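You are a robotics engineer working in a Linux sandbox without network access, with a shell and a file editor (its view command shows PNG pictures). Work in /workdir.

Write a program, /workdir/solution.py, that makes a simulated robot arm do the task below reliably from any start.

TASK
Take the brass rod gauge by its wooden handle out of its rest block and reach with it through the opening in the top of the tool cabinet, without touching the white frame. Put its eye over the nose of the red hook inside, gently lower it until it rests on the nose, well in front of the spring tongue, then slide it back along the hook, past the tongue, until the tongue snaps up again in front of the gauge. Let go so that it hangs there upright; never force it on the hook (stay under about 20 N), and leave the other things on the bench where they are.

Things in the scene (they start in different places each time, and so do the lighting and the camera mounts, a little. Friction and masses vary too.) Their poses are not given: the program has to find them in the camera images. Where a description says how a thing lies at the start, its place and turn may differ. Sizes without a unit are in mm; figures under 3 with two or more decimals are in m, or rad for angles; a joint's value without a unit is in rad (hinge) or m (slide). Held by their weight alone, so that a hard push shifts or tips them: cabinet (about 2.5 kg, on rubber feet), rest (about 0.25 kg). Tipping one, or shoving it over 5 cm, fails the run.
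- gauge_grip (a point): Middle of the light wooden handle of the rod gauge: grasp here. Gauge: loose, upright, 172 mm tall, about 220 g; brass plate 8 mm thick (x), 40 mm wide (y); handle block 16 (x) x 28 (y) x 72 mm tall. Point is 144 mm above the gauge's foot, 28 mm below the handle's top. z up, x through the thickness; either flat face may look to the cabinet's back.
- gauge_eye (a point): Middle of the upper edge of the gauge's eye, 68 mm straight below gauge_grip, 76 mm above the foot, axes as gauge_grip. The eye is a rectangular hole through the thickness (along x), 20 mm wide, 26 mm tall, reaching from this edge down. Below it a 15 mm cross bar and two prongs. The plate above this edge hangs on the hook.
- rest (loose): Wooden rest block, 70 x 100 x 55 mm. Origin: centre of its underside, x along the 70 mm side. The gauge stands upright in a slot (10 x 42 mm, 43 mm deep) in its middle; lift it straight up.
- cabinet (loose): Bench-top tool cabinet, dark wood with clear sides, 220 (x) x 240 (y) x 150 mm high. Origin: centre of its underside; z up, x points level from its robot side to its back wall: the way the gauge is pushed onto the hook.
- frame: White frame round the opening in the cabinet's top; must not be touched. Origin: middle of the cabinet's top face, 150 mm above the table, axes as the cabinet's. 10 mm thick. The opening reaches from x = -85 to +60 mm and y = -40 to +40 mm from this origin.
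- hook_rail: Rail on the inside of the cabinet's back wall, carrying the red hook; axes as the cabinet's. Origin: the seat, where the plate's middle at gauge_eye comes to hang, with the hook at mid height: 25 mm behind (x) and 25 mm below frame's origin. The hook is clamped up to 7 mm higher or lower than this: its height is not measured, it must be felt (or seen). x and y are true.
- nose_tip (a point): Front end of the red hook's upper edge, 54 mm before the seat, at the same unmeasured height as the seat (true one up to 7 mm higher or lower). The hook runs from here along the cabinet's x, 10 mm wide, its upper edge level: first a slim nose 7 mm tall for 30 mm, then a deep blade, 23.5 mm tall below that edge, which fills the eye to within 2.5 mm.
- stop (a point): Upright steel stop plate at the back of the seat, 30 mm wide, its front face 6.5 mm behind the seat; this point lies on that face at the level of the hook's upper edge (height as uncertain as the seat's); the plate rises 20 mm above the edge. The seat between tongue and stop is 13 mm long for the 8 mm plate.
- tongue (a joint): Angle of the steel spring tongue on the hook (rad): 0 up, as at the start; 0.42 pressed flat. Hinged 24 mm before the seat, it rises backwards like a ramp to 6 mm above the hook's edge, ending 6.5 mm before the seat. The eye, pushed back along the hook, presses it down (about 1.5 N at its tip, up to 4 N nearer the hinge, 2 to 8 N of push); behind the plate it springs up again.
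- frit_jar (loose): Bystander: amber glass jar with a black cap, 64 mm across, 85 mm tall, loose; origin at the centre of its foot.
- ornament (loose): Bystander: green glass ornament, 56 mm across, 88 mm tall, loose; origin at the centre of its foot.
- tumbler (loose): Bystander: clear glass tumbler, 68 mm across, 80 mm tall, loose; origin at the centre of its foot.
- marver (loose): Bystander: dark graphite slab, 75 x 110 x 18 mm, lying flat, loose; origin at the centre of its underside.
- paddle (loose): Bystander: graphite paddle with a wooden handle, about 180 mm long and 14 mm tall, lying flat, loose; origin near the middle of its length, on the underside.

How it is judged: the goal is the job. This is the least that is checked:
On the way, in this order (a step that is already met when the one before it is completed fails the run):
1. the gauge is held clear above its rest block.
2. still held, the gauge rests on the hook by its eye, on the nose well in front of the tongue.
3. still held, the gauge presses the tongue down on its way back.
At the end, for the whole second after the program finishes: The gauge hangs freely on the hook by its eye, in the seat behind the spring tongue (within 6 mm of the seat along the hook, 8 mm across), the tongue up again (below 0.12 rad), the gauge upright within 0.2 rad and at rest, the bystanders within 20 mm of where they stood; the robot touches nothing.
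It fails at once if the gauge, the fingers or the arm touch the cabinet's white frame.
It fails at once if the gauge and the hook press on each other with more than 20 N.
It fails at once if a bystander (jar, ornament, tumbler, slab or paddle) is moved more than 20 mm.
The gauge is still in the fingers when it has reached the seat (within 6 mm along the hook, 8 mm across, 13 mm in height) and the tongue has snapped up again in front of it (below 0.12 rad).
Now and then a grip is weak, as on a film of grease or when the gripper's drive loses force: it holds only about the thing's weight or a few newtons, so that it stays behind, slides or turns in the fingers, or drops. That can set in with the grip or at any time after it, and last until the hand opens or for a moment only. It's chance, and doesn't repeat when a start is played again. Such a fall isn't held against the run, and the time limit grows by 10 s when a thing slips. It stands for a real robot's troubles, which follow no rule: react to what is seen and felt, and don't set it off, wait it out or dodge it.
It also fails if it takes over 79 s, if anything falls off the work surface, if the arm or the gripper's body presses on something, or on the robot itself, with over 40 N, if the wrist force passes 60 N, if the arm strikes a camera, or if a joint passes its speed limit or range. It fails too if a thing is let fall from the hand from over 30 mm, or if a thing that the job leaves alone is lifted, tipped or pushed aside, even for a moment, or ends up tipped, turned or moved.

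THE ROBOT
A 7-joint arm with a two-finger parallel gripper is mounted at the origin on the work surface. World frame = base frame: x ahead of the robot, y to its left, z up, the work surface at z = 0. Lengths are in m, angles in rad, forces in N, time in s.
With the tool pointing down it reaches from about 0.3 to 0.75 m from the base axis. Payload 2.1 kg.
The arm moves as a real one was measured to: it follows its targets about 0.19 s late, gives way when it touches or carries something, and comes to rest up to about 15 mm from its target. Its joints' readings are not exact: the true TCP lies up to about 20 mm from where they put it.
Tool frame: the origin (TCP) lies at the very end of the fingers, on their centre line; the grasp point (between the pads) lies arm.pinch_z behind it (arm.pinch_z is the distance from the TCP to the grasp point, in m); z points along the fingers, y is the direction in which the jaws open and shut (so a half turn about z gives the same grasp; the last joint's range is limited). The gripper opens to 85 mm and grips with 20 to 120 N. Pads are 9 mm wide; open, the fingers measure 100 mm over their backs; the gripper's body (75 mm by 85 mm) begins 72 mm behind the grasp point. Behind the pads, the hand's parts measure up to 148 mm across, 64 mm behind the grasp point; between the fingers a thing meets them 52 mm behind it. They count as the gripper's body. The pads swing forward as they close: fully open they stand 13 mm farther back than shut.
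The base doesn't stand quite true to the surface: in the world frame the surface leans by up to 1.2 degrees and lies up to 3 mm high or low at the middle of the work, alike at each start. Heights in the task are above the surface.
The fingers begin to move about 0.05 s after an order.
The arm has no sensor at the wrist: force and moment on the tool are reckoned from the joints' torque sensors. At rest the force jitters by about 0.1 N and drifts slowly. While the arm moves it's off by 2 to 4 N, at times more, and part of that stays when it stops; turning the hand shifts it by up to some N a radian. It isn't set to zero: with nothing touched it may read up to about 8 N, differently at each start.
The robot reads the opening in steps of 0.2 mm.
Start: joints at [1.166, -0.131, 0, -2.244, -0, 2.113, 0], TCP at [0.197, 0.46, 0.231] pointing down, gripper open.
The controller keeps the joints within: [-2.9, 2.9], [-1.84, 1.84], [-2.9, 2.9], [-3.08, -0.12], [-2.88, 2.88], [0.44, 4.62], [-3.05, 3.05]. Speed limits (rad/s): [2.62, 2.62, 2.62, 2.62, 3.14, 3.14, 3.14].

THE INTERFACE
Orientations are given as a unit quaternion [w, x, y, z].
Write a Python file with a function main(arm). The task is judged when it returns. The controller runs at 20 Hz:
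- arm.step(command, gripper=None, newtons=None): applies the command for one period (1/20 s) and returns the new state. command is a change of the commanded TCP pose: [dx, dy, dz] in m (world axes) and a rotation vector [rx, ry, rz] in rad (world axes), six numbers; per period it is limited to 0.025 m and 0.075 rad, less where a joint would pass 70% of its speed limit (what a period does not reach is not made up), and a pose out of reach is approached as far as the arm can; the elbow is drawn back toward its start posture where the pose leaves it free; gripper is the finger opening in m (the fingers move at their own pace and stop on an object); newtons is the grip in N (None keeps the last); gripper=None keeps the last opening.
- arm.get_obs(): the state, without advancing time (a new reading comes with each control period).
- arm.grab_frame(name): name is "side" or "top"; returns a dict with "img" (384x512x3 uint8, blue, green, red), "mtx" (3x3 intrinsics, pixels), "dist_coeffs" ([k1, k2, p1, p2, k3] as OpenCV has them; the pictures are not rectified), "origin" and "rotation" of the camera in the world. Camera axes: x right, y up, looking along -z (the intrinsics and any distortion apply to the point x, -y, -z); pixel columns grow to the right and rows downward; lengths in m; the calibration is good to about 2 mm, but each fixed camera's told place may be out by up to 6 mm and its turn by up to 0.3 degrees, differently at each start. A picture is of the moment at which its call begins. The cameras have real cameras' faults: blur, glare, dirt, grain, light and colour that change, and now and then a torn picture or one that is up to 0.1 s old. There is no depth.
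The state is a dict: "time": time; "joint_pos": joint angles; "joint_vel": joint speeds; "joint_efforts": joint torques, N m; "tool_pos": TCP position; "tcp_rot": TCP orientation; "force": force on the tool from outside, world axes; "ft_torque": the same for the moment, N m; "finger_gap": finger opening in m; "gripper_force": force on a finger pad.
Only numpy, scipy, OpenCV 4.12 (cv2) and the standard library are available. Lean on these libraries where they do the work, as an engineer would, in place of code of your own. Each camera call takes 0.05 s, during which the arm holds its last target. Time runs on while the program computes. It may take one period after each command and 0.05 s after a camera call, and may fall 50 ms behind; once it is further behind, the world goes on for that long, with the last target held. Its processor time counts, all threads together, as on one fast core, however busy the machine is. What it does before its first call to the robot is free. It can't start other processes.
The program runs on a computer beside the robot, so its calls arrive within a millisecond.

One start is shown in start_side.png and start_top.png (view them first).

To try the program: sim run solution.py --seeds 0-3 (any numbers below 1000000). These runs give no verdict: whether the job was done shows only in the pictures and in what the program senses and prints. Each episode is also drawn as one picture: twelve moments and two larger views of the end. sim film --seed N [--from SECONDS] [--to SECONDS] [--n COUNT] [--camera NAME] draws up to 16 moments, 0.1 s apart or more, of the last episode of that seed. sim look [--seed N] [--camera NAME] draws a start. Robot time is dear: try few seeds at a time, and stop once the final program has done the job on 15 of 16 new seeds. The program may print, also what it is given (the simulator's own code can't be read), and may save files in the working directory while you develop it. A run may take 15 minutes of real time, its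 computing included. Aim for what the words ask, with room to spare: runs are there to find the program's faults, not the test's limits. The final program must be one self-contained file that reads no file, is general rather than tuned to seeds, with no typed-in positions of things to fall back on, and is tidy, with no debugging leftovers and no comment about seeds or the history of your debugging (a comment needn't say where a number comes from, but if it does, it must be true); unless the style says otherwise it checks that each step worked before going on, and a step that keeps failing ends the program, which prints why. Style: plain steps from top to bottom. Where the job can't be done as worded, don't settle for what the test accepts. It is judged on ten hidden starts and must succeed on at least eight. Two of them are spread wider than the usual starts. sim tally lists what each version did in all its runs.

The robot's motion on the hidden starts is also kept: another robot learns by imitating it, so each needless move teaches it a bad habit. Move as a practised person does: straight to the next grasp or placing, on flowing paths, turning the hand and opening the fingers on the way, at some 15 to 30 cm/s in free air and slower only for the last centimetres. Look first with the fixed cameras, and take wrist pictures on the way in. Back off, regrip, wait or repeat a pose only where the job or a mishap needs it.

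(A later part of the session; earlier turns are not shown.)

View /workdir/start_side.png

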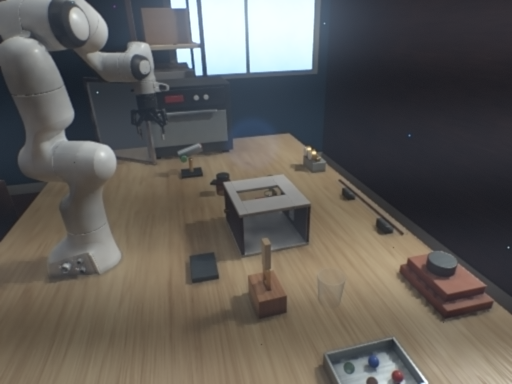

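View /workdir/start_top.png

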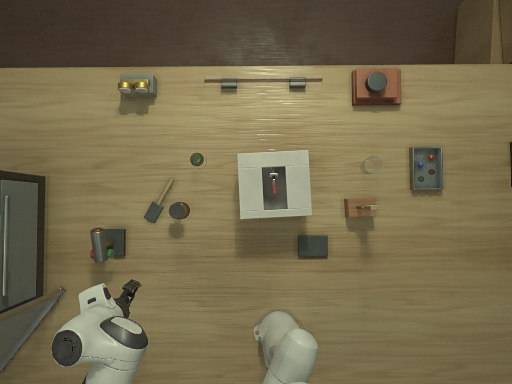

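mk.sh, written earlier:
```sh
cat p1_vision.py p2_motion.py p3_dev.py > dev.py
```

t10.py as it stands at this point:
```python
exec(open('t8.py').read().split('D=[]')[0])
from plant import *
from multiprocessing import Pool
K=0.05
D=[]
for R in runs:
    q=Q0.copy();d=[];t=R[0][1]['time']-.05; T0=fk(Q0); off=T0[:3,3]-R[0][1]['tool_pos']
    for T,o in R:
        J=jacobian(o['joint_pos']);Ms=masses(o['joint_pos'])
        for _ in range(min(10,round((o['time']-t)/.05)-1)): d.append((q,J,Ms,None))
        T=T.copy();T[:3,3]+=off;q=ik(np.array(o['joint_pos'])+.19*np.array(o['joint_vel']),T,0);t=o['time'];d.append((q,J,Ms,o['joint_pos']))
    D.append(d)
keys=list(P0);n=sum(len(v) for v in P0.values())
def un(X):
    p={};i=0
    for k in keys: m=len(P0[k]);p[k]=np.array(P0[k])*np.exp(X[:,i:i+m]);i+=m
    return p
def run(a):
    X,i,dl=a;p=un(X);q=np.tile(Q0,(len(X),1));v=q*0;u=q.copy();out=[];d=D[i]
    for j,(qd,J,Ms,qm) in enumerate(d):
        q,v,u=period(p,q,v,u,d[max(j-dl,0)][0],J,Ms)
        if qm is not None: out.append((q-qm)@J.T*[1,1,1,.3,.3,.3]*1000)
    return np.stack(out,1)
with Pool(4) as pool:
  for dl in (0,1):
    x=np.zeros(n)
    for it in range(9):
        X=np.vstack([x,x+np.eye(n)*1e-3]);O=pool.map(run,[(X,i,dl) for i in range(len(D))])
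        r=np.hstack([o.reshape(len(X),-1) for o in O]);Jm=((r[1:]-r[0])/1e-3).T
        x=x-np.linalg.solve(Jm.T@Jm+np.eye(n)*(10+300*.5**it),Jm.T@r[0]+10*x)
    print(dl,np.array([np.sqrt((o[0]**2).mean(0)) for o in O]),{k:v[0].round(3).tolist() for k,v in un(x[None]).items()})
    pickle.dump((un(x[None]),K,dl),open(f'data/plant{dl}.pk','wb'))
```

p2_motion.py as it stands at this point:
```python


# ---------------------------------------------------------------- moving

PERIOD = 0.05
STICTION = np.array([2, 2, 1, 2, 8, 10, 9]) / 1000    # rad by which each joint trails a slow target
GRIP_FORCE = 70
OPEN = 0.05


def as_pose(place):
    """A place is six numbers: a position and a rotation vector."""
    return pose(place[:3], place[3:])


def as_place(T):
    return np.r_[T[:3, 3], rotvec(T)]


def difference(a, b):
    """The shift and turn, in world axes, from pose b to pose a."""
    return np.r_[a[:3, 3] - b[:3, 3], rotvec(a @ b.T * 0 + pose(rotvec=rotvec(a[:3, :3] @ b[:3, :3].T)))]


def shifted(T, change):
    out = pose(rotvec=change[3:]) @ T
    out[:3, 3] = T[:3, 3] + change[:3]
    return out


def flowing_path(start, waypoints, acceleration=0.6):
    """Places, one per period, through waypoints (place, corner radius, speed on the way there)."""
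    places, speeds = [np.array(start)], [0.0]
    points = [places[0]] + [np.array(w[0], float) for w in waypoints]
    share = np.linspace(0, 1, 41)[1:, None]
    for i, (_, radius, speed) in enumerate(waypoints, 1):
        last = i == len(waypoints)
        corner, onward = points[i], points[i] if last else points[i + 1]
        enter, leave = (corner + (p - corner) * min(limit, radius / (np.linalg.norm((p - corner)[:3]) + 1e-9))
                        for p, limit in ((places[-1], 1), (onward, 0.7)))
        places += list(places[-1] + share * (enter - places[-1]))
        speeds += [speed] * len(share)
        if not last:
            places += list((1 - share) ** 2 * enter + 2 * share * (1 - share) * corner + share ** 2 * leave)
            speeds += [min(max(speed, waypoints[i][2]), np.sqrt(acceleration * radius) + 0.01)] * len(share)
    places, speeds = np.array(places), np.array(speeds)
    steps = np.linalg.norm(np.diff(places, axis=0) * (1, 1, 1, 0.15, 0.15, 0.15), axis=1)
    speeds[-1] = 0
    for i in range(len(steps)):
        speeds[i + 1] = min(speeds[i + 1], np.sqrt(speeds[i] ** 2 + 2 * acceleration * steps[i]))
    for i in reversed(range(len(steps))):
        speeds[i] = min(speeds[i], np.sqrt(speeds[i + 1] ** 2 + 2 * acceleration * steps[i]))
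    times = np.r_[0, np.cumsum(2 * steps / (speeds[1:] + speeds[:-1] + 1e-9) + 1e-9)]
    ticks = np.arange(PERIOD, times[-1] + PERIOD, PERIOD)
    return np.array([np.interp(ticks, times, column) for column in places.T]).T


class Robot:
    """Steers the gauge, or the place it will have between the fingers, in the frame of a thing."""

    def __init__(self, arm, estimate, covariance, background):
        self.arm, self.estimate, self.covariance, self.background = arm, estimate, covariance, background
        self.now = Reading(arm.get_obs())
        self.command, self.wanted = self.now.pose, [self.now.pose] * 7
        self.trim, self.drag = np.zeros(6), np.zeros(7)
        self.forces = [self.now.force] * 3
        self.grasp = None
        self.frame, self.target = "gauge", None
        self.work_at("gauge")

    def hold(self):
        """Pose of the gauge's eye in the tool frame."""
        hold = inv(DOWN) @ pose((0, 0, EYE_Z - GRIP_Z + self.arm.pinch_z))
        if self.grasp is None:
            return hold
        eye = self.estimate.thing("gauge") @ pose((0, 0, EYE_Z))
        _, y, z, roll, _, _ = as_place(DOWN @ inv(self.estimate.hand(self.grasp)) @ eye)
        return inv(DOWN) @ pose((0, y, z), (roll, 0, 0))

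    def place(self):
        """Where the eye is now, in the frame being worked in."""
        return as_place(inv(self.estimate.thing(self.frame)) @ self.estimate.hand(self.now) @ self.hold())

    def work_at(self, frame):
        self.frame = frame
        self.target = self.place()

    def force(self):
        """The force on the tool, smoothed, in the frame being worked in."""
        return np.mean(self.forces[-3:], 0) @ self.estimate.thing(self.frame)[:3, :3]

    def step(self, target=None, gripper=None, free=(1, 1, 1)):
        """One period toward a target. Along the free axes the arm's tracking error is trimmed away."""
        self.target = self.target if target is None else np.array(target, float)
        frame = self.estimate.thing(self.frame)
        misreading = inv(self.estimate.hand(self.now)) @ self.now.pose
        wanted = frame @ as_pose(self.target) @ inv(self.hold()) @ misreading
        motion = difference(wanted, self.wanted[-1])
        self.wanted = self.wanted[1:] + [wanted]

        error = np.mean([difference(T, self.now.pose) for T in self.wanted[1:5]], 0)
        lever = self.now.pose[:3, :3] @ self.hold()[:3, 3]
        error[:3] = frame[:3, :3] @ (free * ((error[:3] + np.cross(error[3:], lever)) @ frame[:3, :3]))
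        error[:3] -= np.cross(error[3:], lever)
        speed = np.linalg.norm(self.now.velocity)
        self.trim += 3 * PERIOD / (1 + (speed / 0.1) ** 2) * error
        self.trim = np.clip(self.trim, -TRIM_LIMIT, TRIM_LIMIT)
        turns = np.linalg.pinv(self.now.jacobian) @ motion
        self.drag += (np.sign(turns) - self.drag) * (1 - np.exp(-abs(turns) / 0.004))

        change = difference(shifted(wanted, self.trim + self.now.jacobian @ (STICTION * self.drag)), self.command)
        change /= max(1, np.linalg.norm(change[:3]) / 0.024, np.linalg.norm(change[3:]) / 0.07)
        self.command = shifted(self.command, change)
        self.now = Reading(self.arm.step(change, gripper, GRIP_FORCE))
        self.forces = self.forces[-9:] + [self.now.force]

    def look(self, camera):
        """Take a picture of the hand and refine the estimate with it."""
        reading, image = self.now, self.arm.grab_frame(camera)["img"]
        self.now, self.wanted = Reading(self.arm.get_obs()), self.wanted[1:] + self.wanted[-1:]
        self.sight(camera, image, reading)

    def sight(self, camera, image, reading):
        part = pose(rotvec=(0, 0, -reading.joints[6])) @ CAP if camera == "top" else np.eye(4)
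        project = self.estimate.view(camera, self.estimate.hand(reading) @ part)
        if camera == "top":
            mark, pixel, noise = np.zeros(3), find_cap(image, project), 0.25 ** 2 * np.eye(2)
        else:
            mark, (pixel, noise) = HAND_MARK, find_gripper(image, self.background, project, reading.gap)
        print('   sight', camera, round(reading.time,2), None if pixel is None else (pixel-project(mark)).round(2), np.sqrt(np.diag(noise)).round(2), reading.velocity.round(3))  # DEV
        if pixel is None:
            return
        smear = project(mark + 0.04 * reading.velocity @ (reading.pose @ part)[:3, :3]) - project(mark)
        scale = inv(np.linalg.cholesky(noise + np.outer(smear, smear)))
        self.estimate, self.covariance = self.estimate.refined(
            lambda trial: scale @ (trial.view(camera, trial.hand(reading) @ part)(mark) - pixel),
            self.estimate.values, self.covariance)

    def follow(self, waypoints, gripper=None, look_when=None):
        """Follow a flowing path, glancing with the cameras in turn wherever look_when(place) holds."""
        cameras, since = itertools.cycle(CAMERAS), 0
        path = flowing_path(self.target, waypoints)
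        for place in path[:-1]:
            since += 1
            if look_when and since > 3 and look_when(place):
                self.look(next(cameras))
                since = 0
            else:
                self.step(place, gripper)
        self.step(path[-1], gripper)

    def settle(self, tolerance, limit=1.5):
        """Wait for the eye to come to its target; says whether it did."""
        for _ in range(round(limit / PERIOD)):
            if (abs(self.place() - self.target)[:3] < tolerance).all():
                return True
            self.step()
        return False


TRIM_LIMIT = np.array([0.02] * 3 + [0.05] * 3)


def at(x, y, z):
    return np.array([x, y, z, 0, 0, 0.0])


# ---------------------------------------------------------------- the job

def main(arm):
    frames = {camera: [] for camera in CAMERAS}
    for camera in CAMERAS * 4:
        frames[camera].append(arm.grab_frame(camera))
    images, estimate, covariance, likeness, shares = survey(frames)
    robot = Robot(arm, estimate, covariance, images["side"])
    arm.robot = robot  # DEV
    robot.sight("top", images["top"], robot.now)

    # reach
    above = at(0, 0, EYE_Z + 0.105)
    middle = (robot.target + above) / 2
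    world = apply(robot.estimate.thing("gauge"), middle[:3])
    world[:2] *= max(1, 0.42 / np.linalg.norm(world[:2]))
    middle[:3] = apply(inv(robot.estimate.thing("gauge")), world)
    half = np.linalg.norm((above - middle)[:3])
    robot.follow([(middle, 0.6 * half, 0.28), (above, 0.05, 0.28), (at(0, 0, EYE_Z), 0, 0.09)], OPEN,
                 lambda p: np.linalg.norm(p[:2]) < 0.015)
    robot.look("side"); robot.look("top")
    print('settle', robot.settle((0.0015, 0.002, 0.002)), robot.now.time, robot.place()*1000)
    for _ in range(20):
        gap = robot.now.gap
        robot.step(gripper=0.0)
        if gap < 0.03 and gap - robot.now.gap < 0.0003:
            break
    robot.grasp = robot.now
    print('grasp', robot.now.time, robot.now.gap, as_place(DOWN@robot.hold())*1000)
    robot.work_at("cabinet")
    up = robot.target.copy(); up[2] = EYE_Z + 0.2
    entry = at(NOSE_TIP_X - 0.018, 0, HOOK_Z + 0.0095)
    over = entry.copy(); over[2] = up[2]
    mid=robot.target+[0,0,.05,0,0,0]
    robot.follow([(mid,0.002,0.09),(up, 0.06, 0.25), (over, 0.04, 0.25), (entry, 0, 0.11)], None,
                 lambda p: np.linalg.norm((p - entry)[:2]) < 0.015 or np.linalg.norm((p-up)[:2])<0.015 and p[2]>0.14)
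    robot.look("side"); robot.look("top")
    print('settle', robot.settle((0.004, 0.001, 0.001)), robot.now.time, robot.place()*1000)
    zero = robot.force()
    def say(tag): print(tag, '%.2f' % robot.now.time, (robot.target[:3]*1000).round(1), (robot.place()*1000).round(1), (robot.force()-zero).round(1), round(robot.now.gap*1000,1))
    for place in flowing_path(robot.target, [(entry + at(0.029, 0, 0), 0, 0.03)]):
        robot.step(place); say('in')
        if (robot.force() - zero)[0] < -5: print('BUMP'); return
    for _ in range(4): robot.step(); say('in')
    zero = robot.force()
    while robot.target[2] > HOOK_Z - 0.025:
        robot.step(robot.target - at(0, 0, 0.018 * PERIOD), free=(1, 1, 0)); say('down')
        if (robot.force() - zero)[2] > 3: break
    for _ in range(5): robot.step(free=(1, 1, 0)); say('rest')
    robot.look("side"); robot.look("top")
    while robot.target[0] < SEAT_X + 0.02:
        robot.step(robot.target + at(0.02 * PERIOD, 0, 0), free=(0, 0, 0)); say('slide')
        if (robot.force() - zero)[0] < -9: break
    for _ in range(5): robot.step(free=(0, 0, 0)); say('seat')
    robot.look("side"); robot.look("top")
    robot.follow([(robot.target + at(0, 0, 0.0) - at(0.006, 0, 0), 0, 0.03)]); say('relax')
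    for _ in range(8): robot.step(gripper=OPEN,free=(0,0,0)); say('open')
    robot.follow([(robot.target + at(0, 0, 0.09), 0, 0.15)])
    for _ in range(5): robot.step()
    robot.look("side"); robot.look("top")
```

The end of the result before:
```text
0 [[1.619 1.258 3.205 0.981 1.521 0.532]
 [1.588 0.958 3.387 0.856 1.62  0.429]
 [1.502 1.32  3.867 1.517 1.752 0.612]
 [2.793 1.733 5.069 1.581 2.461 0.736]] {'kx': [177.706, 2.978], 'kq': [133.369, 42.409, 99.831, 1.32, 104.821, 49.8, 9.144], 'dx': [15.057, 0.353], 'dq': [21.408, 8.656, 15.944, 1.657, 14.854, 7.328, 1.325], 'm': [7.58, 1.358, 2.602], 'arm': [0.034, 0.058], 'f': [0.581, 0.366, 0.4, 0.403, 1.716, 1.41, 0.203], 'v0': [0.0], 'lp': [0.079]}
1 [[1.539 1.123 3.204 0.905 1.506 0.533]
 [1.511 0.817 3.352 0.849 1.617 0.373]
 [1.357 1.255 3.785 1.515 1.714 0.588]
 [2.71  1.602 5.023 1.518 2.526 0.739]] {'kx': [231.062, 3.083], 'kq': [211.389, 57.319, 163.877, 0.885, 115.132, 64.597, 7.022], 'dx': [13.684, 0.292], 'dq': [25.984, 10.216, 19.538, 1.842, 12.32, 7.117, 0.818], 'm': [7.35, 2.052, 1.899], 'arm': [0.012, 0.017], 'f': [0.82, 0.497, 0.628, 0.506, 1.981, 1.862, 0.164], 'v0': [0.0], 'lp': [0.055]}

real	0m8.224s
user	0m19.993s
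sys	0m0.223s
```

```bash
cd /workdir; python3 - <<'E'
s=open('t10.py').read()
s=s.replace("    return np.stack(out,1)","    o=np.stack(out,1);return o-o.mean(1,keepdims=True)")
s=s.replace("off=T0[:3,3]-R[0][1]['tool_pos']","off=T0[:3,3]-R[0][1]['tool_pos']*0-R[0][0][:3,3]")
s=s.replace("q,v,u=period(p,q,v,u,d[max(j-dl,0)][0],J,Ms)","q,v,u=period(p,q,v,u,d[max(j-dl,0)][0],J,Ms)")
s=s.replace("out.append((q-qm)@J.T","out.append((q-qm)@J.T").replace("range(9)","range(14)").replace("10+300","40+300").replace("10*x","40*x")
s=s.replace("    pickle.dump((un","    if dl: print(O[0][0][::8].round(1))\n    pickle.dump((un")
open('t10.py','w').write(s)
E
time OMP_NUM_THREADS=1 python3 t10.py
```

```text
0 [[0.884 1.349 0.884 1.027 0.73  0.345]
 [0.768 0.633 1.062 0.557 0.748 0.438]
 [1.079 1.278 1.076 1.256 0.789 0.416]
 [1.371 1.109 1.68  1.223 0.669 0.461]] {'kx': [208.468, 4.58], 'kq': [92.97, 35.626, 86.536, 12.128, 36.932, 48.847, 6.427], 'dx': [18.16, 0.59], 'dq': [13.438, 6.161, 13.366, 3.92, 3.776, 6.213, 0.867], 'm': [4.567, 1.724, 2.232], 'arm': [0.201, 0.051], 'f': [0.234, 0.737, 0.477, 0.445, 0.848, 1.406, 0.173], 'v0': [0.001], 'lp': [0.083]}
1 [[0.872 1.263 0.867 0.991 0.721 0.356]
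 [0.76  0.605 1.049 0.56  0.731 0.409]
 [0.976 1.214 0.996 1.29  0.748 0.439]
 [1.38  1.167 1.674 1.234 0.673 0.481]] {'kx': [211.338, 4.566], 'kq': [114.444, 36.992, 101.427, 11.911, 37.056, 49.967, 6.385], 'dx': [18.027, 0.58], 'dq': [15.903, 6.398, 14.667, 3.916, 3.555, 6.205, 0.849], 'm': [4.582, 1.848, 1.583], 'arm': [0.16, 0.035], 'f': [0.256, 0.758, 0.54, 0.444, 0.868, 1.449, 0.171], 'v0': [0.001], 'lp': [0.036]}
[[-0.8  1.8 -3.2  0.8  1.7 -0.3]
 [-0.3  1.6 -3.2  0.7  1.7 -0.5]
 [ 0.7  2.7 -1.1  1.9  1.  -0.5]
 [ 0.8  1.9 -0.1  2.2  0.6 -0.5]
 [ 0.1  0.9 -0.8  1.5  0.9 -0.3]
 [-0.7  1.1 -0.8  1.2  1.   0.3]
 [-0.7  1.3 -0.8  0.3  0.2  1.1]
 [-0.9  1.9 -0.8  0.7  0.6  0.7]
 [-1.1  2.3 -0.6  1.   0.8  0.4]
 [-0.8  1.8 -0.7  0.8  1.   0.3]
 [-0.6  1.7 -0.2  1.   0.8  0.3]
 [-0.1  2.6  0.9  0.9  0.9  0.6]
 [ 0.3  2.5  0.8  1.   0.7  0.5]
 [ 0.1  1.9  0.6  0.9  0.7  0.4]
 [-2.  -0.3  0.3  0.8  0.9  0.1]
 [-0.4  0.4  0.4  1.6 -0.4 -0.1]
 [-1.  -0.2  0.4  1.   0.3 -0. ]
 [-0.4 -1.2  0.3  0.8  0.3 -0.8]
 [-1.4 -1.7 -0.7 -1.   0.  -0.4]
 [-2.1 -0.8  0.3 -1.1 -0.3 -0.3]
 [-1.6 -0.4  0.9 -1.4 -0.4  0. ]
 [-0.6 -0.   0.3 -1.4 -0.9  0.2]
 [-0.2  0.4 -0.1 -0.6 -0.8 -0.1]
 [-0.2 -0.1  0.  -0.7 -0.7 -0.3]
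 [ 0.8 -0.2  1.5 -0.9 -1.7 -0.2]
 [ 1.3  0.1  1.1 -0.9 -0.9  0. ]
 [ 1.1  0.   0.8 -0.9 -0.3  0. ]
 [ 1.2 -0.3  1.2 -1.  -0.7 -0. ]
 [ 1.5 -0.8  1.1 -1.2 -1.  -0.1]
 [ 1.4 -1.1  1.  -1.3 -0.9 -0.3]
 [ 1.7 -1.5  1.2 -1.4 -1.  -0.4]
 [ 0.6 -1.4  0.4 -1.6 -0.4 -0.4]
 [-0.2 -1.6 -0.  -1.7  0.1  0.3]
 [-0.3 -1.4 -0.2 -1.3  0.2  0.2]
 [-0.2 -1.2 -0.1 -0.9  0.2  0.1]
 [-0.1 -1.   0.3 -0.6 -0.   0.1]
 [ 0.  -0.8  0.4 -0.3 -0.1 -0. ]
 [ 0.1 -0.8  0.3 -0.1 -0.1 -0.1]
 [ 0.1 -0.6  0.1  0.1 -0.   0.3]
 [ 0.2 -0.3  0.1  0.4 -0.   0.3]
 [ 0.2 -0.3 -0.   0.3  0.   0.1]
 [ 0.2 -0.5 -0.1  0.4  0.  -0.1]
 [ 0.3 -1.  -0.1  0.4 -0.  -0.4]
 [ 0.7 -1.   0.2  0.5 -0.2 -0.4]
 [ 0.8 -0.9  0.1  0.5 -0.3 -0.3]
 [ 0.7 -1.2  0.4  0.4 -0.4 -0.4]
 [ 0.  -1.4  0.   0.2 -0.1 -0.4]
 [ 0.3 -1.1 -0.7 -0.  -0.7 -0.2]
 [ 0.4 -0.5 -0.7 -0.4 -0.7  0.4]
 [ 0.6 -0.2 -0.8 -0.5 -0.6  0.4]
 [ 0.6  0.2 -0.7 -0.6 -0.6  0.5]]

real	0m11.931s
user	0m30.505s
sys	0m0.288s
```

```bash
cd /workdir; python3 - <<'E'
s=open('p2_motion.py').read()
s=s.replace("rotvec(a @ b.T * 0 + pose(rotvec=rotvec(a[:3, :3] @ b[:3, :3].T)))","rotvec(a @ inv(b))")
s=s.replace("""    return np.array([np.interp(ticks, times, column) for column in places.T]).T
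""","""    path = np.array([np.interp(ticks, times, column) for column in places.T]).T
    n = G['sm']
    path = np.vstack([[places[0]] * (n - 1), path, [places[-1]] * (n - 1)])
    return np.array([np.convolve(column, np.ones(n) / n, "valid") for column in path.T]).T
""").replace("acceleration=0.6):","acceleration=None):").replace("    places, speeds = [np.array(start)]","    acceleration=G['acc']\n    places, speeds = [np.array(start)]")
s=s.replace("PERIOD = 0.05","G=dict(sm=5,acc=.6,ki=2.5,kir=2.5,kp=.3,kpr=.3,v=.1,lag=4,ff=.006,st=1.,w=.004,sag=.0035,st2=2)\nPERIOD = 0.05")
s=s.replace("[self.now.pose] * 7","[self.now.pose] * 10")
s=s.replace("self.wanted[1:5]], 0)","self.wanted[-G['lag']-4:-G['lag']+1]], 0)")
s=s.replace("        self.trim += 3 * PERIOD / (1 + (speed / 0.1) ** 2) * error","        error /= 1 + (speed / G['v']) ** 2\n        self.trim += np.repeat([G['ki'],G['kir']],3) * PERIOD * error")
s=s.replace("abs(turns) / 0.004","abs(turns) / G['w']")
s=s.replace("self.trim + self.now.jacobian @ (STICTION * self.drag)","self.trim + np.repeat([G['kp'],G['kpr']],3)*error + G['ff']*push + self.now.jacobian @ (STICTION * G['st']*self.drag*[1,G['st2']/2,1,G['st2']/2,1,1,1])")
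s=s.replace("def step(self, target=None, gripper=None, free=(1, 1, 1)):","def step(self, target=None, gripper=None, free=(1, 1, 1), acc=np.zeros(3)):").replace("        turns = np.linalg.pinv","        push=np.r_[frame[:3,:3]@acc,0,0,0]\n        turns = np.linalg.pinv")
s=s.replace("        for place in path[:-1]:","        A=np.gradient(np.gradient(path[:,:3],PERIOD,axis=0),PERIOD,axis=0)\n        for place,a in zip(path[:-1],A):").replace("self.step(place, gripper)\n","self.step(place, gripper, acc=a)\n")
open('p2_motion.py','w').write(s)
E
cat > off.py <<'E'
import pickle,sys,plant
from multiprocessing import Pool
exec(open('p1_vision.py').read()+open('p2_motion.py').read())
np.set_printoptions(precision=1,suppress=True,linewidth=200)
PP,K,DL=pickle.load(open('data/plant1.pk','rb'))
class Fake:
    pinch_z=.0187
    def __init__(s,fs=1):
        s.p=dict(PP);s.p['f']=PP['f']*fs;s.q=plant.Q0[None].copy();s.v=s.q*0;s.u=s.q.copy();s.qd=[s.q[0]]*2;s.T=plant.fk(plant.Q0);s.t=0;s.F=np.array([0,0,-1.3,0,0,0]);s.tr=[];s.robot=None;s.cmds=[]
    def get_obs(s):
        T=plant.fk(s.q[0]);return dict(time=s.t,finger_gap=.05,joint_pos=s.q[0],joint_vel=s.v[0],force=np.zeros(3),tool_pos=T[:3,3],tcp_rot=np.roll(Rotation.from_matrix(T[:3,:3]).as_quat(),1),gripper_force=0)
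    def step(s,c,g=None,n=None):
        s.T=shifted(s.T,np.array(c));s.qd=[s.qd[1],plant.ik(s.qd[1],s.T,.02)]
        s.q,s.v,s.u=plant.period(s.p,s.q,s.v,s.u,s.qd[0],jacobian(s.q[0]),plant.masses(s.q[0]),lambda q,v:s.F);s.t+=.05
        s.tr.append(s.robot.place());s.cmds.append(c);return s.get_obs()
    def grab_frame(s,n): s.step(np.zeros(6));return dict(img=None)
Robot.sight=lambda *a:None
def episode(sc,verbose=False):
    e=Estimate(None,EXPECTED).placing('cabinet',sc[:3]).placing('rest',sc[3:6])
    arm=Fake(sc[6]);robot=Robot(arm,e,None,None);arm.robot=robot
    above = at(0, 0, EYE_Z + 0.115)
    middle = (robot.target + above) / 2
    world = apply(robot.estimate.thing("gauge"), middle[:3])
    world[:2] *= max(1, 0.42 / np.linalg.norm(world[:2]))
    middle[:3] = apply(inv(robot.estimate.thing("gauge")), world)
    half = np.linalg.norm((above - middle)[:3])
    robot.follow([(middle, 0.6 * half, 0.28), (above, 0.045, 0.28), (at(0,0,EYE_Z+.02),.001,.11),(at(0, 0, EYE_Z), 0, 0.05)], OPEN, lambda p: np.linalg.norm(p[:2]) < 0.003 and p[2]>EYE_Z+.004)
    for _ in range(6): robot.step()
    tr=np.array(arm.tr);near=tr[:,2]<EYE_Z+.05
    m=[abs(tr[near,:2]).max(),*abs(robot.place()-robot.target)[:3]]
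    n0=len(arm.tr)
    robot.grasp=robot.now;arm.F[2]-=2.2;robot.trim[2]+=G['sag']
    robot.work_at("cabinet");p0=robot.target.copy()
    up = robot.target.copy(); up[2] = EYE_Z + 0.2
    entry = at(NOSE_TIP_X - 0.019, 0, HOOK_Z + 0.0095)
    over = entry.copy(); over[2] = up[2]
    robot.follow([(p0+at(0,0,.04),0.002,0.1),(up, 0.06, 0.25), (over, 0.04, 0.25),(entry+at(0,0,.02),.001,.13), (entry, 0.006, 0.05),(entry+at(.029,0,0),0,.03)], None,
                 lambda p: np.linalg.norm((p - entry)[:2]) < 0.003 and p[2]>entry[2]+.005 or np.linalg.norm((p-up)[:2])<0.015 and p[2]>0.2)
    for _ in range(6): robot.step()
    tr=np.array(arm.tr[n0+1:])
    foot=np.array([as_pose(p)[:3]@[0,0,-EYE_Z,1] for p in tr]);k=np.argmax(foot[:,2]>.055)
    m.append(np.linalg.norm((foot[:k]-foot[0])[:,:2],axis=1).max())
    k2=np.argmax(foot[:,2]);f=foot[k2:];m.append(abs(f[(f[:,2]<.16)&(f[:,2]>.08)][:,:2]-entry[:2]).max())
    t=tr[k2:];t=t[(t[:,0]>-.035)&(t[:,0]<-.024)&(t[:,2]<.15)]
    m+=list(abs(t-entry)[:,1:3].max(0)) if len(t) else [.01,.01]
    m.append(abs(tr[-1,0]-robot.target[0]))
    c=np.array(arm.cmds)[:,:3]
    if verbose: print(np.c_[np.array(arm.tr)*1000,c*1000][::2])
    return np.r_[np.array(m)*1000,arm.t]
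SC=[(.658,-.06,-.24,.46,-.29,.02,1),(.68,-.04,.22,.5,.356,.04,1.2),(.52,-.07,-.06,.385,.38,.13,.8),(.617,.1,.14,.57,-.415,-.28,1.2),(.63,.12,-.13,.37,.24,.21,1),(.535,.065,-.23,.42,-.316,-.03,1)]
Wt=np.array([.15,1,.6,.4,.5,.15,1.5,1.5,.3,.6])
def ev(g):
    G.update(g);R=np.array([episode(s) for s in SC]);r=np.sqrt((R**2).mean(0));return r@Wt,r
if __name__=='__main__':
    g=dict(G);best,r=ev(g);print(best,r)
    opts=dict(lag=[3,4,5],sm=[3,5,7,9],ki=[1,1.5,2.5,3.5],kp=[0,.3,.6,.9],kir=[0.5,1.5,2.5,3.5],kpr=[0,.3,.6,.9],v=[.05,.1,.2,.4],ff=[0,.004,.008,.012],st=[0,.5,1,1.5],st2=[0,2,4,6],w=[.001,.002,.004,.01],acc=[.4,.5,.6,.8],sag=[0,.002,.0035,.005])
    with Pool(4) as pool:
        for it in range(2):
            for k,vs in opts.items():
                R=pool.map(ev,[dict(g,**{k:v}) for v in vs]);i=np.argmin([x[0] for x in R])
                if R[i][0]<best-.03: best,r=R[i];g[k]=vs[i]
                print(k,np.array([x[0] for x in R]),r)
            print(g)
E
time OMP_NUM_THREADS=1 python3 off.py
```

```text
16.80372968645281 [4.6 1.  0.4 1.2 4.9 7.4 1.6 1.4 1.8 9.8]
lag [18.9 16.8 17.4] [4.6 1.  0.4 1.2 4.9 7.4 1.6 1.4 1.8 9.8]
sm [16.3 16.8 17.2 17.6] [4.7 1.  0.4 1.3 4.8 7.2 1.6 1.2 1.4 9.6]
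ki [18.2 16.8 16.3 17.2] [4.7 1.  0.4 1.3 4.8 7.2 1.6 1.2 1.4 9.6]
kp [17.8 16.3 15.5 15.2] [4.4 0.9 0.3 0.6 4.3 6.5 1.6 1.1 0.9 9.6]
kir [16.1 15.4 15.2 15.2] [4.4 0.9 0.3 0.6 4.3 6.5 1.6 1.1 0.9 9.6]
kpr [15.3 15.2 15.  15.3] [4.4 0.9 0.4 0.7 4.3 6.3 1.5 1.  1.1 9.6]
v [15.6 15.  14.9 15.5] [4.3 0.7 0.5 0.6 4.2 5.6 1.5 1.1 1.3 9.6]
ff [15.  14.8 15.1 15.7] [4.4 0.7 0.5 0.5 4.5 5.9 1.4 1.  1.2 9.6]
st [15.5 14.7 14.8 15.6] [4.4 0.8 0.4 0.6 4.3 6.  1.3 1.  1.6 9.6]
st2 [15.  14.7 14.7 15. ] [4.4 0.8 0.4 0.6 4.3 6.  1.3 1.  1.6 9.6]
w [15.2 14.9 14.7 14.4] [4.3 0.7 0.4 0.6 4.3 6.  1.3 0.9 1.2 9.6]
acc [14.8 14.7 14.4 15.1] [4.3 0.7 0.4 0.6 4.3 6.  1.3 0.9 1.2 9.6]
sag [14.6 14.5 14.4 14.4] [4.3 0.7 0.4 0.6 4.2 6.  1.3 0.9 1.2 9.6]
{'sm': 3, 'acc': 0.6, 'ki': 2.5, 'kir': 2.5, 'kp': 0.9, 'kpr': 0.6, 'v': 0.2, 'lag': 4, 'ff': 0.004, 'st': 0.5, 'w': 0.01, 'sag': 0.005, 'st2': 2}
lag [17.2 14.4 17.3] [4.3 0.7 0.4 0.6 4.2 6.  1.3 0.9 1.2 9.6]
sm [14.4 14.4 14.7 15.2] [4.3 0.7 0.4 0.6 4.2 6.  1.3 0.9 1.2 9.6]
ki [15.9 15.2 14.4 15.1] [4.3 0.7 0.4 0.6 4.2 6.  1.3 0.9 1.2 9.6]
kp [18.2 15.6 14.3 14.4] [4.3 0.7 0.4 0.6 4.2 6.  1.3 0.9 1.2 9.6]
kir [15.  14.4 14.4 14.7] [4.3 0.7 0.4 0.6 4.2 6.  1.3 0.9 1.2 9.6]
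kpr [15.6 15.1 14.4 14.1] [4.2 0.6 0.5 0.6 4.1 5.7 1.3 0.9 1.1 9.6]
v [15.3 14.4 14.1 14.7] [4.2 0.6 0.5 0.6 4.1 5.7 1.3 0.9 1.1 9.6]
ff [14.6 14.1 14.4 15.3] [4.2 0.6 0.5 0.6 4.1 5.7 1.3 0.9 1.1 9.6]
st [15.  14.1 14.9 16.2] [4.2 0.6 0.5 0.6 4.1 5.7 1.3 0.9 1.1 9.6]
st2 [14.2 14.1 14.3 14.5] [4.2 0.6 0.5 0.6 4.1 5.7 1.3 0.9 1.1 9.6]
w [14.5 14.4 14.2 14.1] [4.2 0.6 0.5 0.6 4.1 5.7 1.3 0.9 1.1 9.6]
acc [14.5 14.4 14.1 14.7] [4.2 0.6 0.5 0.6 4.1 5.7 1.3 0.9 1.1 9.6]
sag [14.3 14.2 14.1 14.1] [4.2 0.6 0.5 0.6 4.1 5.7 1.3 0.9 1.1 9.6]
{'sm': 3, 'acc': 0.6, 'ki': 2.5, 'kir': 2.5, 'kp': 0.9, 'kpr': 0.9, 'v': 0.2, 'lag': 4, 'ff': 0.004, 'st': 0.5, 'w': 0.01, 'sag': 0.005, 'st2': 2}

real	1m27.456s
user	5m21.609s
sys	0m0.191s
```

```bash
cd /workdir; cat > p2_motion.py <<'E'


# ---------------------------------------------------------------- moving

PERIOD = 0.05
ACCELERATION = 0.6
STICTION = np.array([1, 1, 0.5, 1, 4, 5, 4.5]) / 1000    # rad of lead that helps each joint over its friction
TRIM_LIMIT = np.array([0.02] * 3 + [0.06] * 3)
SAG = 0.004    # how far the gauge's weight draws the hand down
GRIP_FORCE = 70
OPEN = 0.05


def at(x, y, z):
    """A place is six numbers: a position and a rotation vector. This one is not turned."""
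    return np.array([x, y, z, 0, 0, 0.0])


def as_place(T):
    return np.r_[T[:3, 3], rotvec(T)]


def difference(a, b):
    """The shift and turn, in world axes, from pose b to pose a."""
    return np.r_[a[:3, 3] - b[:3, 3], rotvec(a @ inv(b))]


def shifted(T, change):
    return pose(T[:3, 3] + change[:3], rotvec(pose(rotvec=change[3:]) @ T))


def flowing_path(start, waypoints):
    """Places, one per period, along waypoints (place, radius of the corner, speed on the way there)."""
    places, speeds, share = [start], [0.0], np.linspace(0, 1, 41)[1:, None]
    for (corner, radius, speed), (onward, _, next_speed) in zip(waypoints, waypoints[1:] + waypoints[-1:]):
        enter, leave = (corner + (p - corner) * min(limit, radius / (np.linalg.norm((p - corner)[:3]) + 1e-9))
                        for p, limit in ((places[-1], 1), (onward, 0.7)))
        places += list(places[-1] + share * (enter - places[-1]))
        speeds += [speed] * len(share)
        if radius:
            places += list((1 - share) ** 2 * enter + 2 * share * (1 - share) * corner + share ** 2 * leave)
            speeds += list(np.minimum(np.linspace(speed, next_speed, len(share)), np.sqrt(ACCELERATION * radius)))
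    places, speeds = np.array(places), np.array(speeds[:-1] + [0.0])
    steps = np.linalg.norm(np.diff(places, axis=0) * (1, 1, 1, 0.15, 0.15, 0.15), axis=1)
    for i, step in enumerate(steps):
        speeds[i + 1] = min(speeds[i + 1], np.sqrt(speeds[i] ** 2 + 2 * ACCELERATION * step))
    for i, step in reversed(list(enumerate(steps))):
        speeds[i] = min(speeds[i], np.sqrt(speeds[i + 1] ** 2 + 2 * ACCELERATION * step))
    times = np.r_[0, np.cumsum(2 * steps / (speeds[1:] + speeds[:-1] + 1e-9) + 1e-9)]
    ticks = np.arange(-PERIOD, times[-1] + 3 * PERIOD, PERIOD)
    return np.array([np.convolve(np.interp(ticks, times, p), np.ones(3) / 3, "valid") for p in places.T]).T


class Robot:
    """Steers the gauge's eye, or the place it will have below the fingers, in the frame of a thing."""

    def __init__(self, arm, estimate, covariance, background):
        self.arm, self.estimate, self.covariance, self.background = arm, estimate, covariance, background
        self.now = Reading(arm.get_obs())
        self.command, self.wanted, self.forces = self.now.pose, [self.now.pose] * 8, [self.now.force] * 3
        self.trim, self.drag = np.zeros(6), np.zeros(7)
        self.grasp = None    # the reading at which the fingers closed on the gauge
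        self.frame = "gauge"
        self.target = self.place()

    def hold(self):
        """Pose of the gauge's eye in the tool frame."""
        if self.grasp is None:
            return inv(DOWN) @ pose((0, 0, EYE_Z - GRIP_Z + self.arm.pinch_z))
        eye = self.estimate.thing("gauge") @ pose((0, 0, EYE_Z))
        _, y, z, roll, _, _ = as_place(DOWN @ inv(self.estimate.hand(self.grasp)) @ eye)
        return inv(DOWN) @ pose((0, y, z), (roll, 0, 0))

    def place(self):
        """Where the eye is now, in the frame being worked in."""
        return as_place(inv(self.estimate.thing(self.frame)) @ self.estimate.hand(self.now) @ self.hold())

    def work_at(self, frame):
        self.frame = frame
        self.target = self.place()

    def force(self):
        """The force on the tool, smoothed, in the frame being worked in."""
        return np.mean(self.forces, 0) @ self.estimate.thing(self.frame)[:3, :3]

    def step(self, target=None, gripper=None, free=(1, 1, 1)):
        """One period toward a target. Along the free axes the arm's tracking error is corrected;
        along the others the arm is left to give way like a spring."""
        self.target = self.target if target is None else target
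        frame, hold = self.estimate.thing(self.frame), self.hold()
        misreading = inv(self.estimate.hand(self.now)) @ self.now.pose
        wanted = frame @ pose(self.target[:3], self.target[3:]) @ inv(hold) @ misreading
        turns = np.linalg.pinv(self.now.jacobian) @ difference(wanted, self.wanted[-1])
        self.drag += (np.sign(turns) - self.drag) * (1 - np.exp(-abs(turns) / 0.01))
        self.wanted = self.wanted[1:] + [wanted]

        error = np.mean([difference(T, self.now.pose) for T in self.wanted[:5]], 0)    # allows for the arm's lag
        swing = np.cross(error[3:], self.now.pose[:3, :3] @ hold[:3, 3])
        error[:3] = frame[:3, :3] @ (free * ((error[:3] + swing) @ frame[:3, :3])) - swing
        error /= 1 + (np.linalg.norm(self.now.velocity) / 0.2) ** 2
        self.trim = np.clip(self.trim + 2.5 * PERIOD * error, -TRIM_LIMIT, TRIM_LIMIT)
        lead = self.trim + 0.7 * error + self.now.jacobian @ (STICTION * self.drag)

        change = difference(shifted(wanted, lead), self.command)
        change /= max(1, np.linalg.norm(change[:3]) / 0.024, np.linalg.norm(change[3:]) / 0.07)
        self.command = shifted(self.command, change)
        self.now = Reading(self.arm.step(change, gripper, GRIP_FORCE))
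        self.forces = self.forces[1:] + [self.now.force]

    def look(self, camera):
        """Take a picture of the hand and refine the estimate with it."""
        reading, image = self.now, self.arm.grab_frame(camera)["img"]
        self.now, self.wanted = Reading(self.arm.get_obs()), self.wanted[1:] + self.wanted[-1:]
        self.sight(camera, image, reading)

    def sight(self, camera, image, reading):
        part = pose(rotvec=(0, 0, -reading.joints[6])) @ CAP if camera == "top" else np.eye(4)
        project = self.estimate.view(camera, self.estimate.hand(reading) @ part)
        if camera == "top":
            mark, pixel, noise = np.zeros(3), find_cap(image, project), 0.25 ** 2 * np.eye(2)
        else:
            mark, (pixel, noise) = HAND_MARK, find_gripper(image, self.background, project, reading.gap)
        if pixel is None:
            return
        smear = project(mark + 0.04 * reading.velocity @ (reading.pose @ part)[:3, :3]) - project(mark)
        scale = inv(np.linalg.cholesky(noise + np.outer(smear, smear)))
        self.estimate, self.covariance = self.estimate.refined(
            lambda trial: scale @ (trial.view(camera, trial.hand(reading) @ part)(mark) - pixel),
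            self.estimate.values, self.covariance)

    def follow(self, waypoints, gripper=None, look_when=None):
        """Follow a flowing path, glancing with the cameras in turn wherever look_when(place) holds."""
        cameras, since = itertools.cycle(CAMERAS), 0
        path = flowing_path(self.target, waypoints)
        for place in path[:-1]:
            since += 1
            if look_when and since > 3 and look_when(place):
                self.look(next(cameras))
                since = 0
            else:
                self.step(place, gripper)
        self.step(path[-1], gripper)

    def settle(self, tolerance, limit=1.5):
        """Wait for the eye to come to its target; says whether it did."""
        for _ in range(round(limit / PERIOD)):
            if (abs(self.place() - self.target)[:3] < tolerance).all():
                return True
            self.step()
        return False


# ---------------------------------------------------------------- the job

def main(arm):
    frames = {camera: [] for camera in CAMERAS}
    for camera in CAMERAS * 4:
        frames[camera].append(arm.grab_frame(camera))
    images, estimate, covariance, likeness, shares = survey(frames)
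    robot = Robot(arm, estimate, covariance, images["side"])
    arm.robot = robot  # DEV
    robot.sight("top", images["top"], robot.now)
    zero=0
    def say(tag): print(tag, '%.2f' % robot.now.time, (robot.target[:3]*1000).round(1), (robot.place()*1000).round(1), (robot.force()-zero).round(1), round(robot.now.gap*1000,1))

    above = at(0, 0, EYE_Z + 0.115)
    middle = (robot.target + above) / 2
    world = apply(robot.estimate.thing("gauge"), middle[:3])
    world[:2] *= max(1, 0.42 / np.linalg.norm(world[:2]))
    middle[:3] = apply(inv(robot.estimate.thing("gauge")), world)
    half = np.linalg.norm((above - middle)[:3])
    robot.follow([(middle, 0.6 * half, 0.28), (above, 0.045, 0.28), (at(0, 0, EYE_Z + 0.02), 0, 0.11), (at(0, 0, EYE_Z), 0, 0.05)], OPEN,
                 lambda p: np.linalg.norm(p[:2]) < 0.003)
    robot.settle((0.0015, 0.003, 0.003)); say('settled')
    for _ in range(20):
        gap = robot.now.gap
        robot.step(gripper=0.0)
        if gap < 0.03 and gap - robot.now.gap < 0.0005:
            break
    say('closed')
    robot.grasp = robot.now
    robot.work_at("cabinet")
    robot.trim[2] += SAG
    up = robot.target.copy(); up[2] = EYE_Z + 0.2
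    entry = at(NOSE_TIP_X - 0.019, 0, HOOK_Z + 0.0095)
    over = entry.copy(); over[2] = up[2]
    robot.follow([(robot.target + at(0, 0, 0.04), 0, 0.1), (up, 0.06, 0.25), (over, 0.04, 0.25), (entry + at(0, 0, 0.02), 0, 0.13), (entry, 0, 0.05)], None,
                 lambda p: np.linalg.norm((p - entry)[:2]) < 0.003 or np.linalg.norm((p-up)[:2])<0.03 and p[2]>0.15)
    robot.settle((0.004, 0.0015, 0.003)); say('entry')
    zero = robot.force()
    for place in flowing_path(robot.target, [(entry + at(0.029, 0, 0), 0, 0.035)]):
        robot.step(place)
        if -.036<robot.place()[0]<-.028: say('in')
        if (robot.force() - zero)[0] < -5: say('BUMP'); return
    robot.settle((0.003, 0.003, 0.003),.5); say('on')
    zero = robot.force()
    while robot.target[2] > HOOK_Z - 0.025:
        z=robot.place()[2]
        robot.step(robot.target - at(0, 0, 0.018 * PERIOD), free=(1, 1, 0))
        if (robot.force() - zero)[2] > 2.2 and z-robot.place()[2]<0.0002: break
    say('down')
    for _ in range(4): robot.step(free=(1, 1, 0))
    say('rest')
    xs=[]
    while robot.target[0] < SEAT_X + 0.03:
        robot.step(robot.target + at(0.028 * PERIOD, 0, 0), free=(0, 0, 0))
        xs.append(robot.place()[0])
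        if len(xs)%4==0: say('slide')
        if (robot.force() - zero)[0] < -10 or xs[-1]>SEAT_X-.001 and xs[-1]-xs[-5]<.0006: break
    say('seat')
    start,end=robot.target,robot.place()
    for k in range(1,8): robot.step(start+(end-start)*min(1,k/4)*[1,1,1,0,0,0],free=(0,0,0))
    say('relax')
    for _ in range(5): robot.step(gripper=OPEN,free=(0,0,0))
    say('open')
    robot.follow([(robot.target + at(0, 0, 0.08), 0, 0.15)])
    for _ in range(3): robot.step()
    robot.look("side"); robot.look("top")
E
sh mk.sh; sim run dev.py --seeds 1-4 | grep -v drawn
```

```text
seed 1: ran (16.25 s, 0.6 s of it while the program computed)
  peaks (forces smoothed over 0.04 s; joint_speed as a share of its limit): {'wrist_N': 5.82, 'joint_speed': 0.24}
  printed:
    settled 4.05 [ 0.  0. 76.] [-0.9  0.3 78.3 -4.9  3.2  1.1] [ 1.4  0.9 -1.2] 49.9
    closed 4.40 [ 0.  0. 76.] [ 0.8  0.9 76.5  1.8  1.6 -1.4] [0.9 1.  0.3] 14.4
    entry 8.95 [-48.    0.  134.5] [-49.2   1.4 137.4   0.9   3.2   0.7] [ 1.2  0.5 -2. ] 14.4
    in 9.65 [-26.3   0.  134.5] [-33.    2.3 134.5   4.6 -11.3   7.5] [ 0.3  0.1 -0.1] 14.4
    in 9.70 [-24.6   0.  134.5] [-29.9   1.7 134.1   3.8 -13.5   8.1] [0.5 0.1 0.1] 14.4
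    on 9.95 [-19.    0.  134.5] [-21.    1.5 132.3   5.6  -9.6   4.4] [-0.9 -0.2 -0.6] 14.4
    down 10.90 [-19.    0.  117.4] [-19.5   0.7 123.9   3.1   6.2   0.2] [ 1.8 -0.5  3.4] 14.4
    rest 11.10 [-19.    0.  117.4] [-18.7   0.  123.9   2.2   3.5  -0.1] [ 2.1 -0.3  2.3] 14.4
    slide 11.30 [-13.4   0.  117.4] [-18.4  -0.  123.9   1.4   3.   -0.1] [ 1.9 -0.6  2.8] 14.4
    slide 11.50 [ -7.8   0.  117.4] [-17.7   0.3 123.9   0.    2.9  -0.3] [ 1.9 -1.2  2.8] 14.4
    slide 11.70 [ -2.2   0.  117.4] [-12.8   1.1 123.9   0.1  -1.9  -0.2] [ 1.3 -1.1  2.4] 14.4
    slide 11.90 [  3.4   0.  117.4] [ -4.7   0.9 123.9  -2.4  -9.4   0. ] [ 0.4 -1.4  2.4] 14.4
    slide 12.10 [  9.    0.  117.4] [  0.7   0.7 124.   -2.2  -4.6   0.2] [-0.4 -1.9  3.3] 14.4
    slide 12.30 [ 14.6   0.  117.4] [  5.8   0.1 124.   -1.1  -0.7  -0.2] [-0.3 -1.5  3.5] 14.4
    slide 12.50 [ 20.2   0.  117.4] [ 13.6   0.  124.   -1.8  -7.2   0.1] [-0.2 -1.4  4.3] 14.4
    slide 12.70 [ 25.8   0.  117.4] [ 19.4   0.5 124.   -0.6  -3.2   0.4] [-0.2 -0.1  5. ] 14.4
    slide 12.90 [ 31.4   0.  117.4] [ 25.8   0.4 124.1  -0.7  -2.6   0.3] [-0.2  0.1  4.6] 14.4
    slide 13.10 [ 37.    0.  117.4] [ 28.8   0.4 124.1   0.    4.9   0.1] [-1.2 -0.6  4.5] 14.4
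    seat 13.20 [ 39.8   0.  117.4] [ 28.8   0.4 124.1   0.9  11.   -0. ] [-2.9 -0.4  5.2] 14.4
    relax 13.55 [ 28.8   0.4 124.1] [ 28.6   0.2 124.2   2.9  13.5  -1.1] [-2.   0.6  3.4] 14.4
    open 13.80 [ 28.8   0.4 124.1] [ 34.5  -1.8 125.3  -1.6  -6.4  -1.9] [1.7 0.1 2.2] 42.8
    saved data/r_22517694848.pkl
seed 2: ran (15.82 s, 0.57 s of it while the program computed)
  peaks (forces smoothed over 0.04 s; joint_speed as a share of its limit): {'wrist_N': 5.93, 'joint_speed': 0.2}
  printed:
    settled 3.82 [ 0.  0. 76.] [-0.4 -0.2 78.9 -6.   0.9  0.1] [ 0.8 -1.  -1.2] 49.9
    closed 4.17 [ 0.  0. 76.] [ 0.5  0.8 76.6 -0.2  1.2 -1.3] [ 0.7 -1.   1.6] 14.4
    entry 8.72 [-48.    0.  134.5] [-49.4  -0.9 136.6  -4.4   0.1   1.1] [ 0.6 -1.3 -5.4] 14.4
    in 9.42 [-26.3   0.  134.5] [-34.4  -0.2 134.6   1.7  -6.9  -0.1] [-0.8 -0.  -0.2] 14.4
    in 9.47 [-24.6   0.  134.5] [-31.6   0.1 134.2   1.6  -7.9  -0.1] [-0.8  0.   0.2] 14.4
    in 9.52 [-22.8   0.  134.5] [-29.    0.3 133.8   1.5  -8.6  -0.1] [-0.9 -0.3  0.2] 14.4
    on 9.72 [-19.    0.  134.5] [-20.4   0.6 132.3   1.3 -10.7  -0. ] [-1.2  0.1  1.1] 14.4
    down 10.47 [-19.   0. 121.] [-17.8   0.6 127.7   1.7  -2.2   0.2] [ 0.4 -0.   2.4] 14.4
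    rest 10.67 [-19.   0. 121.] [-17.8   0.6 127.7   2.5  -1.9  -0. ] [ 0.2 -0.2  3.9] 14.4
    slide 10.87 [-13.4   0.  121. ] [-17.6   0.7 127.7   3.4  -2.   -0.2] [-0.  -0.4  3.2] 14.4
    slide 11.07 [ -7.8   0.  121. ] [-14.2   1.4 127.7   3.7  -4.   -0.2] [-0.  -0.7  2.6] 14.4
    slide 11.27 [ -2.2   0.  121. ] [ -8.2   2.  127.7   3.   -5.   -0.8] [-0.2  0.1  3.5] 14.4
    slide 11.47 [  3.4   0.  121. ] [ -2.7   2.1 127.7   1.4  -1.5  -1. ] [-0.7 -0.3  4.1] 14.4
    slide 11.67 [  9.   0. 121.] [ -0.    1.9 127.8  -0.2   5.5  -0.3] [-2.2 -0.2  4.1] 14.4
    slide 11.87 [ 14.6   0.  121. ] [  4.6   1.8 127.8   0.1   3.7  -0.3] [-0.6  0.   4.1] 14.4
    slide 12.07 [ 20.2   0.  121. ] [ 11.4   1.5 127.8   0.6  -0.7  -0.6] [0.4 0.1 4.1] 14.4
    slide 12.27 [ 25.8   0.  121. ] [ 18.5   1.6 127.8   0.7  -3.8  -0.3] [0.4 0.4 3.4] 14.4
    slide 12.47 [ 31.4   0.  121. ] [ 24.4   1.5 127.8  -0.2  -1.3  -0. ] [0.6 0.4 3.8] 14.4
    slide 12.67 [ 37.   0. 121.] [ 27.7   1.4 127.9  -1.2   5.    1.1] [-1.   0.1  3.7] 14.4
    seat 12.77 [ 39.8   0.  121. ] [ 27.7   1.4 127.9  -1.9  10.    1.8] [-2.6 -0.2  4.6] 14.4
    relax 13.12 [ 27.7   1.4 127.9] [ 27.4   1.8 127.9  -1.5  13.    2.2] [-1.7 -1.3  2.5] 14.4
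    open 13.37 [ 27.7   1.4 127.9] [ 28.3   3.4 128.3   0.1   9.5   4.2] [ 0.7 -0.4  1.7] 42.8
    saved data/r_22519691930.pkl
seed 3: ran (17.63 s, 0.58 s of it while the program computed)
  peaks (forces smoothed over 0.04 s; joint_speed as a share of its limit): {'wrist_N': 7.24, 'joint_speed': 0.27}
  printed:
    settled 5.38 [ 0.  0. 76.] [-1.3  0.5 78.   1.   5.9 -0.3] [ 0.7  1.2 -0.4] 49.9
    closed 5.73 [ 0.  0. 76.] [ 0.   0.1 76.8  0.4  1.8  0. ] [1.1 0.8 1.2] 14.4
    entry 10.03 [-48.    0.  134.5] [-49.1  -0.  137.1   2.4   4.2  -0.8] [ 0.3  0.6 -0.5] 14.4
    in 10.73 [-26.3   0.  134.5] [-34.3   0.1 134.5   1.2  -7.   -1.4] [-0.6 -0.1 -1.5] 14.4
    in 10.78 [-24.6   0.  134.5] [-31.1   0.3 134.2   1.4  -9.   -1.6] [-0.4 -0.2 -1.5] 14.4
    in 10.83 [-22.8   0.  134.5] [-28.2   0.4 133.8   1.5 -10.6  -1.7] [-0.5 -0.2 -1.2] 14.4
    on 11.03 [-19.    0.  134.5] [-20.3   0.4 132.3   1.5 -10.6  -2.5] [-0.4  0.1 -0.8] 14.4
    down 12.28 [-19.   0. 112.] [-17.6  -0.6 121.8  -3.4   1.7  -3. ] [-0.6  0.1  2.3] 14.4
    rest 12.48 [-19.   0. 112.] [-17.4  -0.6 121.7  -3.8   1.1  -3. ] [-1.1  0.   4.2] 14.4
    slide 12.68 [-13.4   0.  112. ] [-17.4  -0.7 121.7  -4.1   1.1  -2.9] [-1.2  0.3  4.4] 14.4
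    slide 12.88 [ -7.8   0.  112. ] [-17.2  -0.9 121.7  -4.3   0.9  -1.6] [-1.1  0.7  3.7] 14.4
    slide 13.08 [ -2.2   0.  112. ] [-13.5  -2.1 121.7  -4.6  -2.3  -0.6] [-1.3  0.6  2.9] 14.4
    slide 13.28 [  3.4   0.  112. ] [ -6.1  -3.2 121.8  -4.5  -8.7   0.1] [-1.6  0.1  3.7] 14.4
    slide 13.48 [  9.   0. 112.] [  0.4  -3.7 121.9  -4.6  -8.6   1.1] [-2.   0.3  4.3] 14.4
    slide 13.68 [ 14.6   0.  112. ] [  5.7  -4.  121.9  -4.2  -3.6   1.4] [-1.6  0.8  4. ] 14.4
    slide 13.88 [ 20.2   0.  112. ] [ 13.5  -4.  121.9  -2.3  -8.1   0.8] [-1.6  0.4  5.2] 14.4
    slide 14.08 [ 25.8   0.  112. ] [ 19.2  -4.1 121.9  -1.4  -3.5   0.7] [-1.7  1.   5. ] 14.4
    slide 14.28 [ 31.4   0.  112. ] [ 25.3  -4.1 121.9  -0.6  -2.9   0.6] [-1.6  1.2  5.1] 14.4
    slide 14.48 [ 37.   0. 112.] [ 28.2  -4.1 122.   -0.    4.6  -0.1] [-2.5  0.4  4.8] 14.4
    seat 14.58 [ 39.8   0.  112. ] [ 28.2  -4.1 122.   -0.1  10.5  -0.4] [-4.5  0.7  5.6] 14.4
    relax 14.93 [ 28.2  -4.1 122. ] [ 27.9  -4.4 122.1   2.1  14.4   1.7] [-4.   1.8  1.8] 14.4
    open 15.18 [ 28.2  -4.1 122. ] [ 31.7  -6.7 122.2   1.4   2.9  -0.2] [-1.  -0.   0.8] 42.8
    saved data/r_22520972170.pkl
seed 4: ran (16.8 s, 0.6 s of it while the program computed)
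  peaks (forces smoothed over 0.04 s; joint_speed as a share of its limit): {'wrist_N': 5.27, 'joint_speed': 0.28}
  printed:
    settled 5.30 [ 0.  0. 76.] [-1.1  0.3 78.3  0.1  6.6 -0. ] [-0.5 -1.  -0.4] 49.9
    closed 5.65 [ 0.  0. 76.] [ 0.4 -0.5 76.5 -0.7  1.8 -0.3] [-0.7 -0.5  1.7] 14.4
    entry 9.90 [-48.    0.  134.5] [-49.1   0.1 137.    2.1   5.   -1.4] [-0.5 -2.1 -2.2] 15.5
    in 10.60 [-26.3   0.  134.5] [-34.9  -0.8 134.5   1.8  -4.1  -8.1] [-2.4  0.6  0.6] 15.5
    in 10.65 [-24.6   0.  134.5] [-32.1  -0.1 134.4   2.5  -5.3  -8.8] [-2.3  0.8  0.2] 15.5
    in 10.70 [-22.8   0.  134.5] [-29.4   0.4 134.2   3.   -6.4  -9. ] [-2.2  0.9 -0. ] 15.5
    on 10.90 [-19.    0.  134.5] [-20.8   1.2 132.8   4.7  -8.6  -5.5] [-2.7  1.1 -0.3] 15.5
    down 11.45 [-19.    0.  124.6] [-17.8   1.3 127.8   1.5  -3.6  -1.8] [0.2 0.9 2.5] 15.5
    rest 11.65 [-19.    0.  124.6] [-17.6   1.  127.7   0.9  -3.7  -1.5] [-0.3  1.2  3.2] 15.5
    slide 11.85 [-13.4   0.  124.6] [-17.1   0.7 127.7   0.5  -4.2  -0.3] [-0.2  1.3  3.1] 15.5
    slide 12.05 [ -7.8   0.  124.6] [-12.5   0.1 127.8   0.9  -5.8   0.2] [-0.2  1.   2.7] 15.5
    slide 12.25 [ -2.2   0.  124.6] [ -7.   -0.7 127.8  -0.5  -2.8   0.5] [0.3 1.6 2.2] 15.5
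    slide 12.45 [  3.4   0.  124.6] [ -1.2  -1.1 127.8  -1.1  -1.5   0.8] [0.4 1.6 3. ] 15.5
    slide 12.65 [  9.    0.  124.6] [  1.7  -1.9 127.8  -3.9   4.1   1.5] [-1.   1.9  3.2] 15.5
    slide 12.85 [ 14.6   0.  124.6] [  6.5  -2.2 128.3  -3.3   2.    1.2] [-0.5  0.9  3. ] 15.5
    slide 13.05 [ 20.2   0.  124.6] [ 13.3  -3.  127.7  -2.5  -1.5   0.7] [-0.5  0.6  3.1] 15.5
    slide 13.25 [ 25.8   0.  124.6] [ 20.6  -3.  127.8  -2.   -4.2   1.1] [-0.1  1.   3.6] 15.5
    slide 13.45 [ 31.4   0.  124.6] [ 26.5  -3.2 127.8  -3.3  -2.4   1.4] [0.1 1.3 3.8] 15.5
    slide 13.65 [ 37.    0.  124.6] [ 29.4  -3.9 127.6  -6.6   4.2   1.5] [-2.   1.3  4. ] 15.5
    seat 13.75 [ 39.8   0.  124.6] [ 29.5  -4.  127.6  -8.2   8.2   1.8] [-2.8  1.6  4.1] 15.5
    relax 14.10 [ 29.5  -4.  127.6] [ 29.2  -4.3 127.6  -6.8  11.4   0.8] [-2.6  1.7  3.7] 15.5
    open 14.35 [ 29.5  -4.  127.6] [ 33.9  -6.5 128.3  -4.2   1.2  -0.3] [1.2 1.7 1.8] 43.8
    saved data/r_22520696801.pkl
4 run
```

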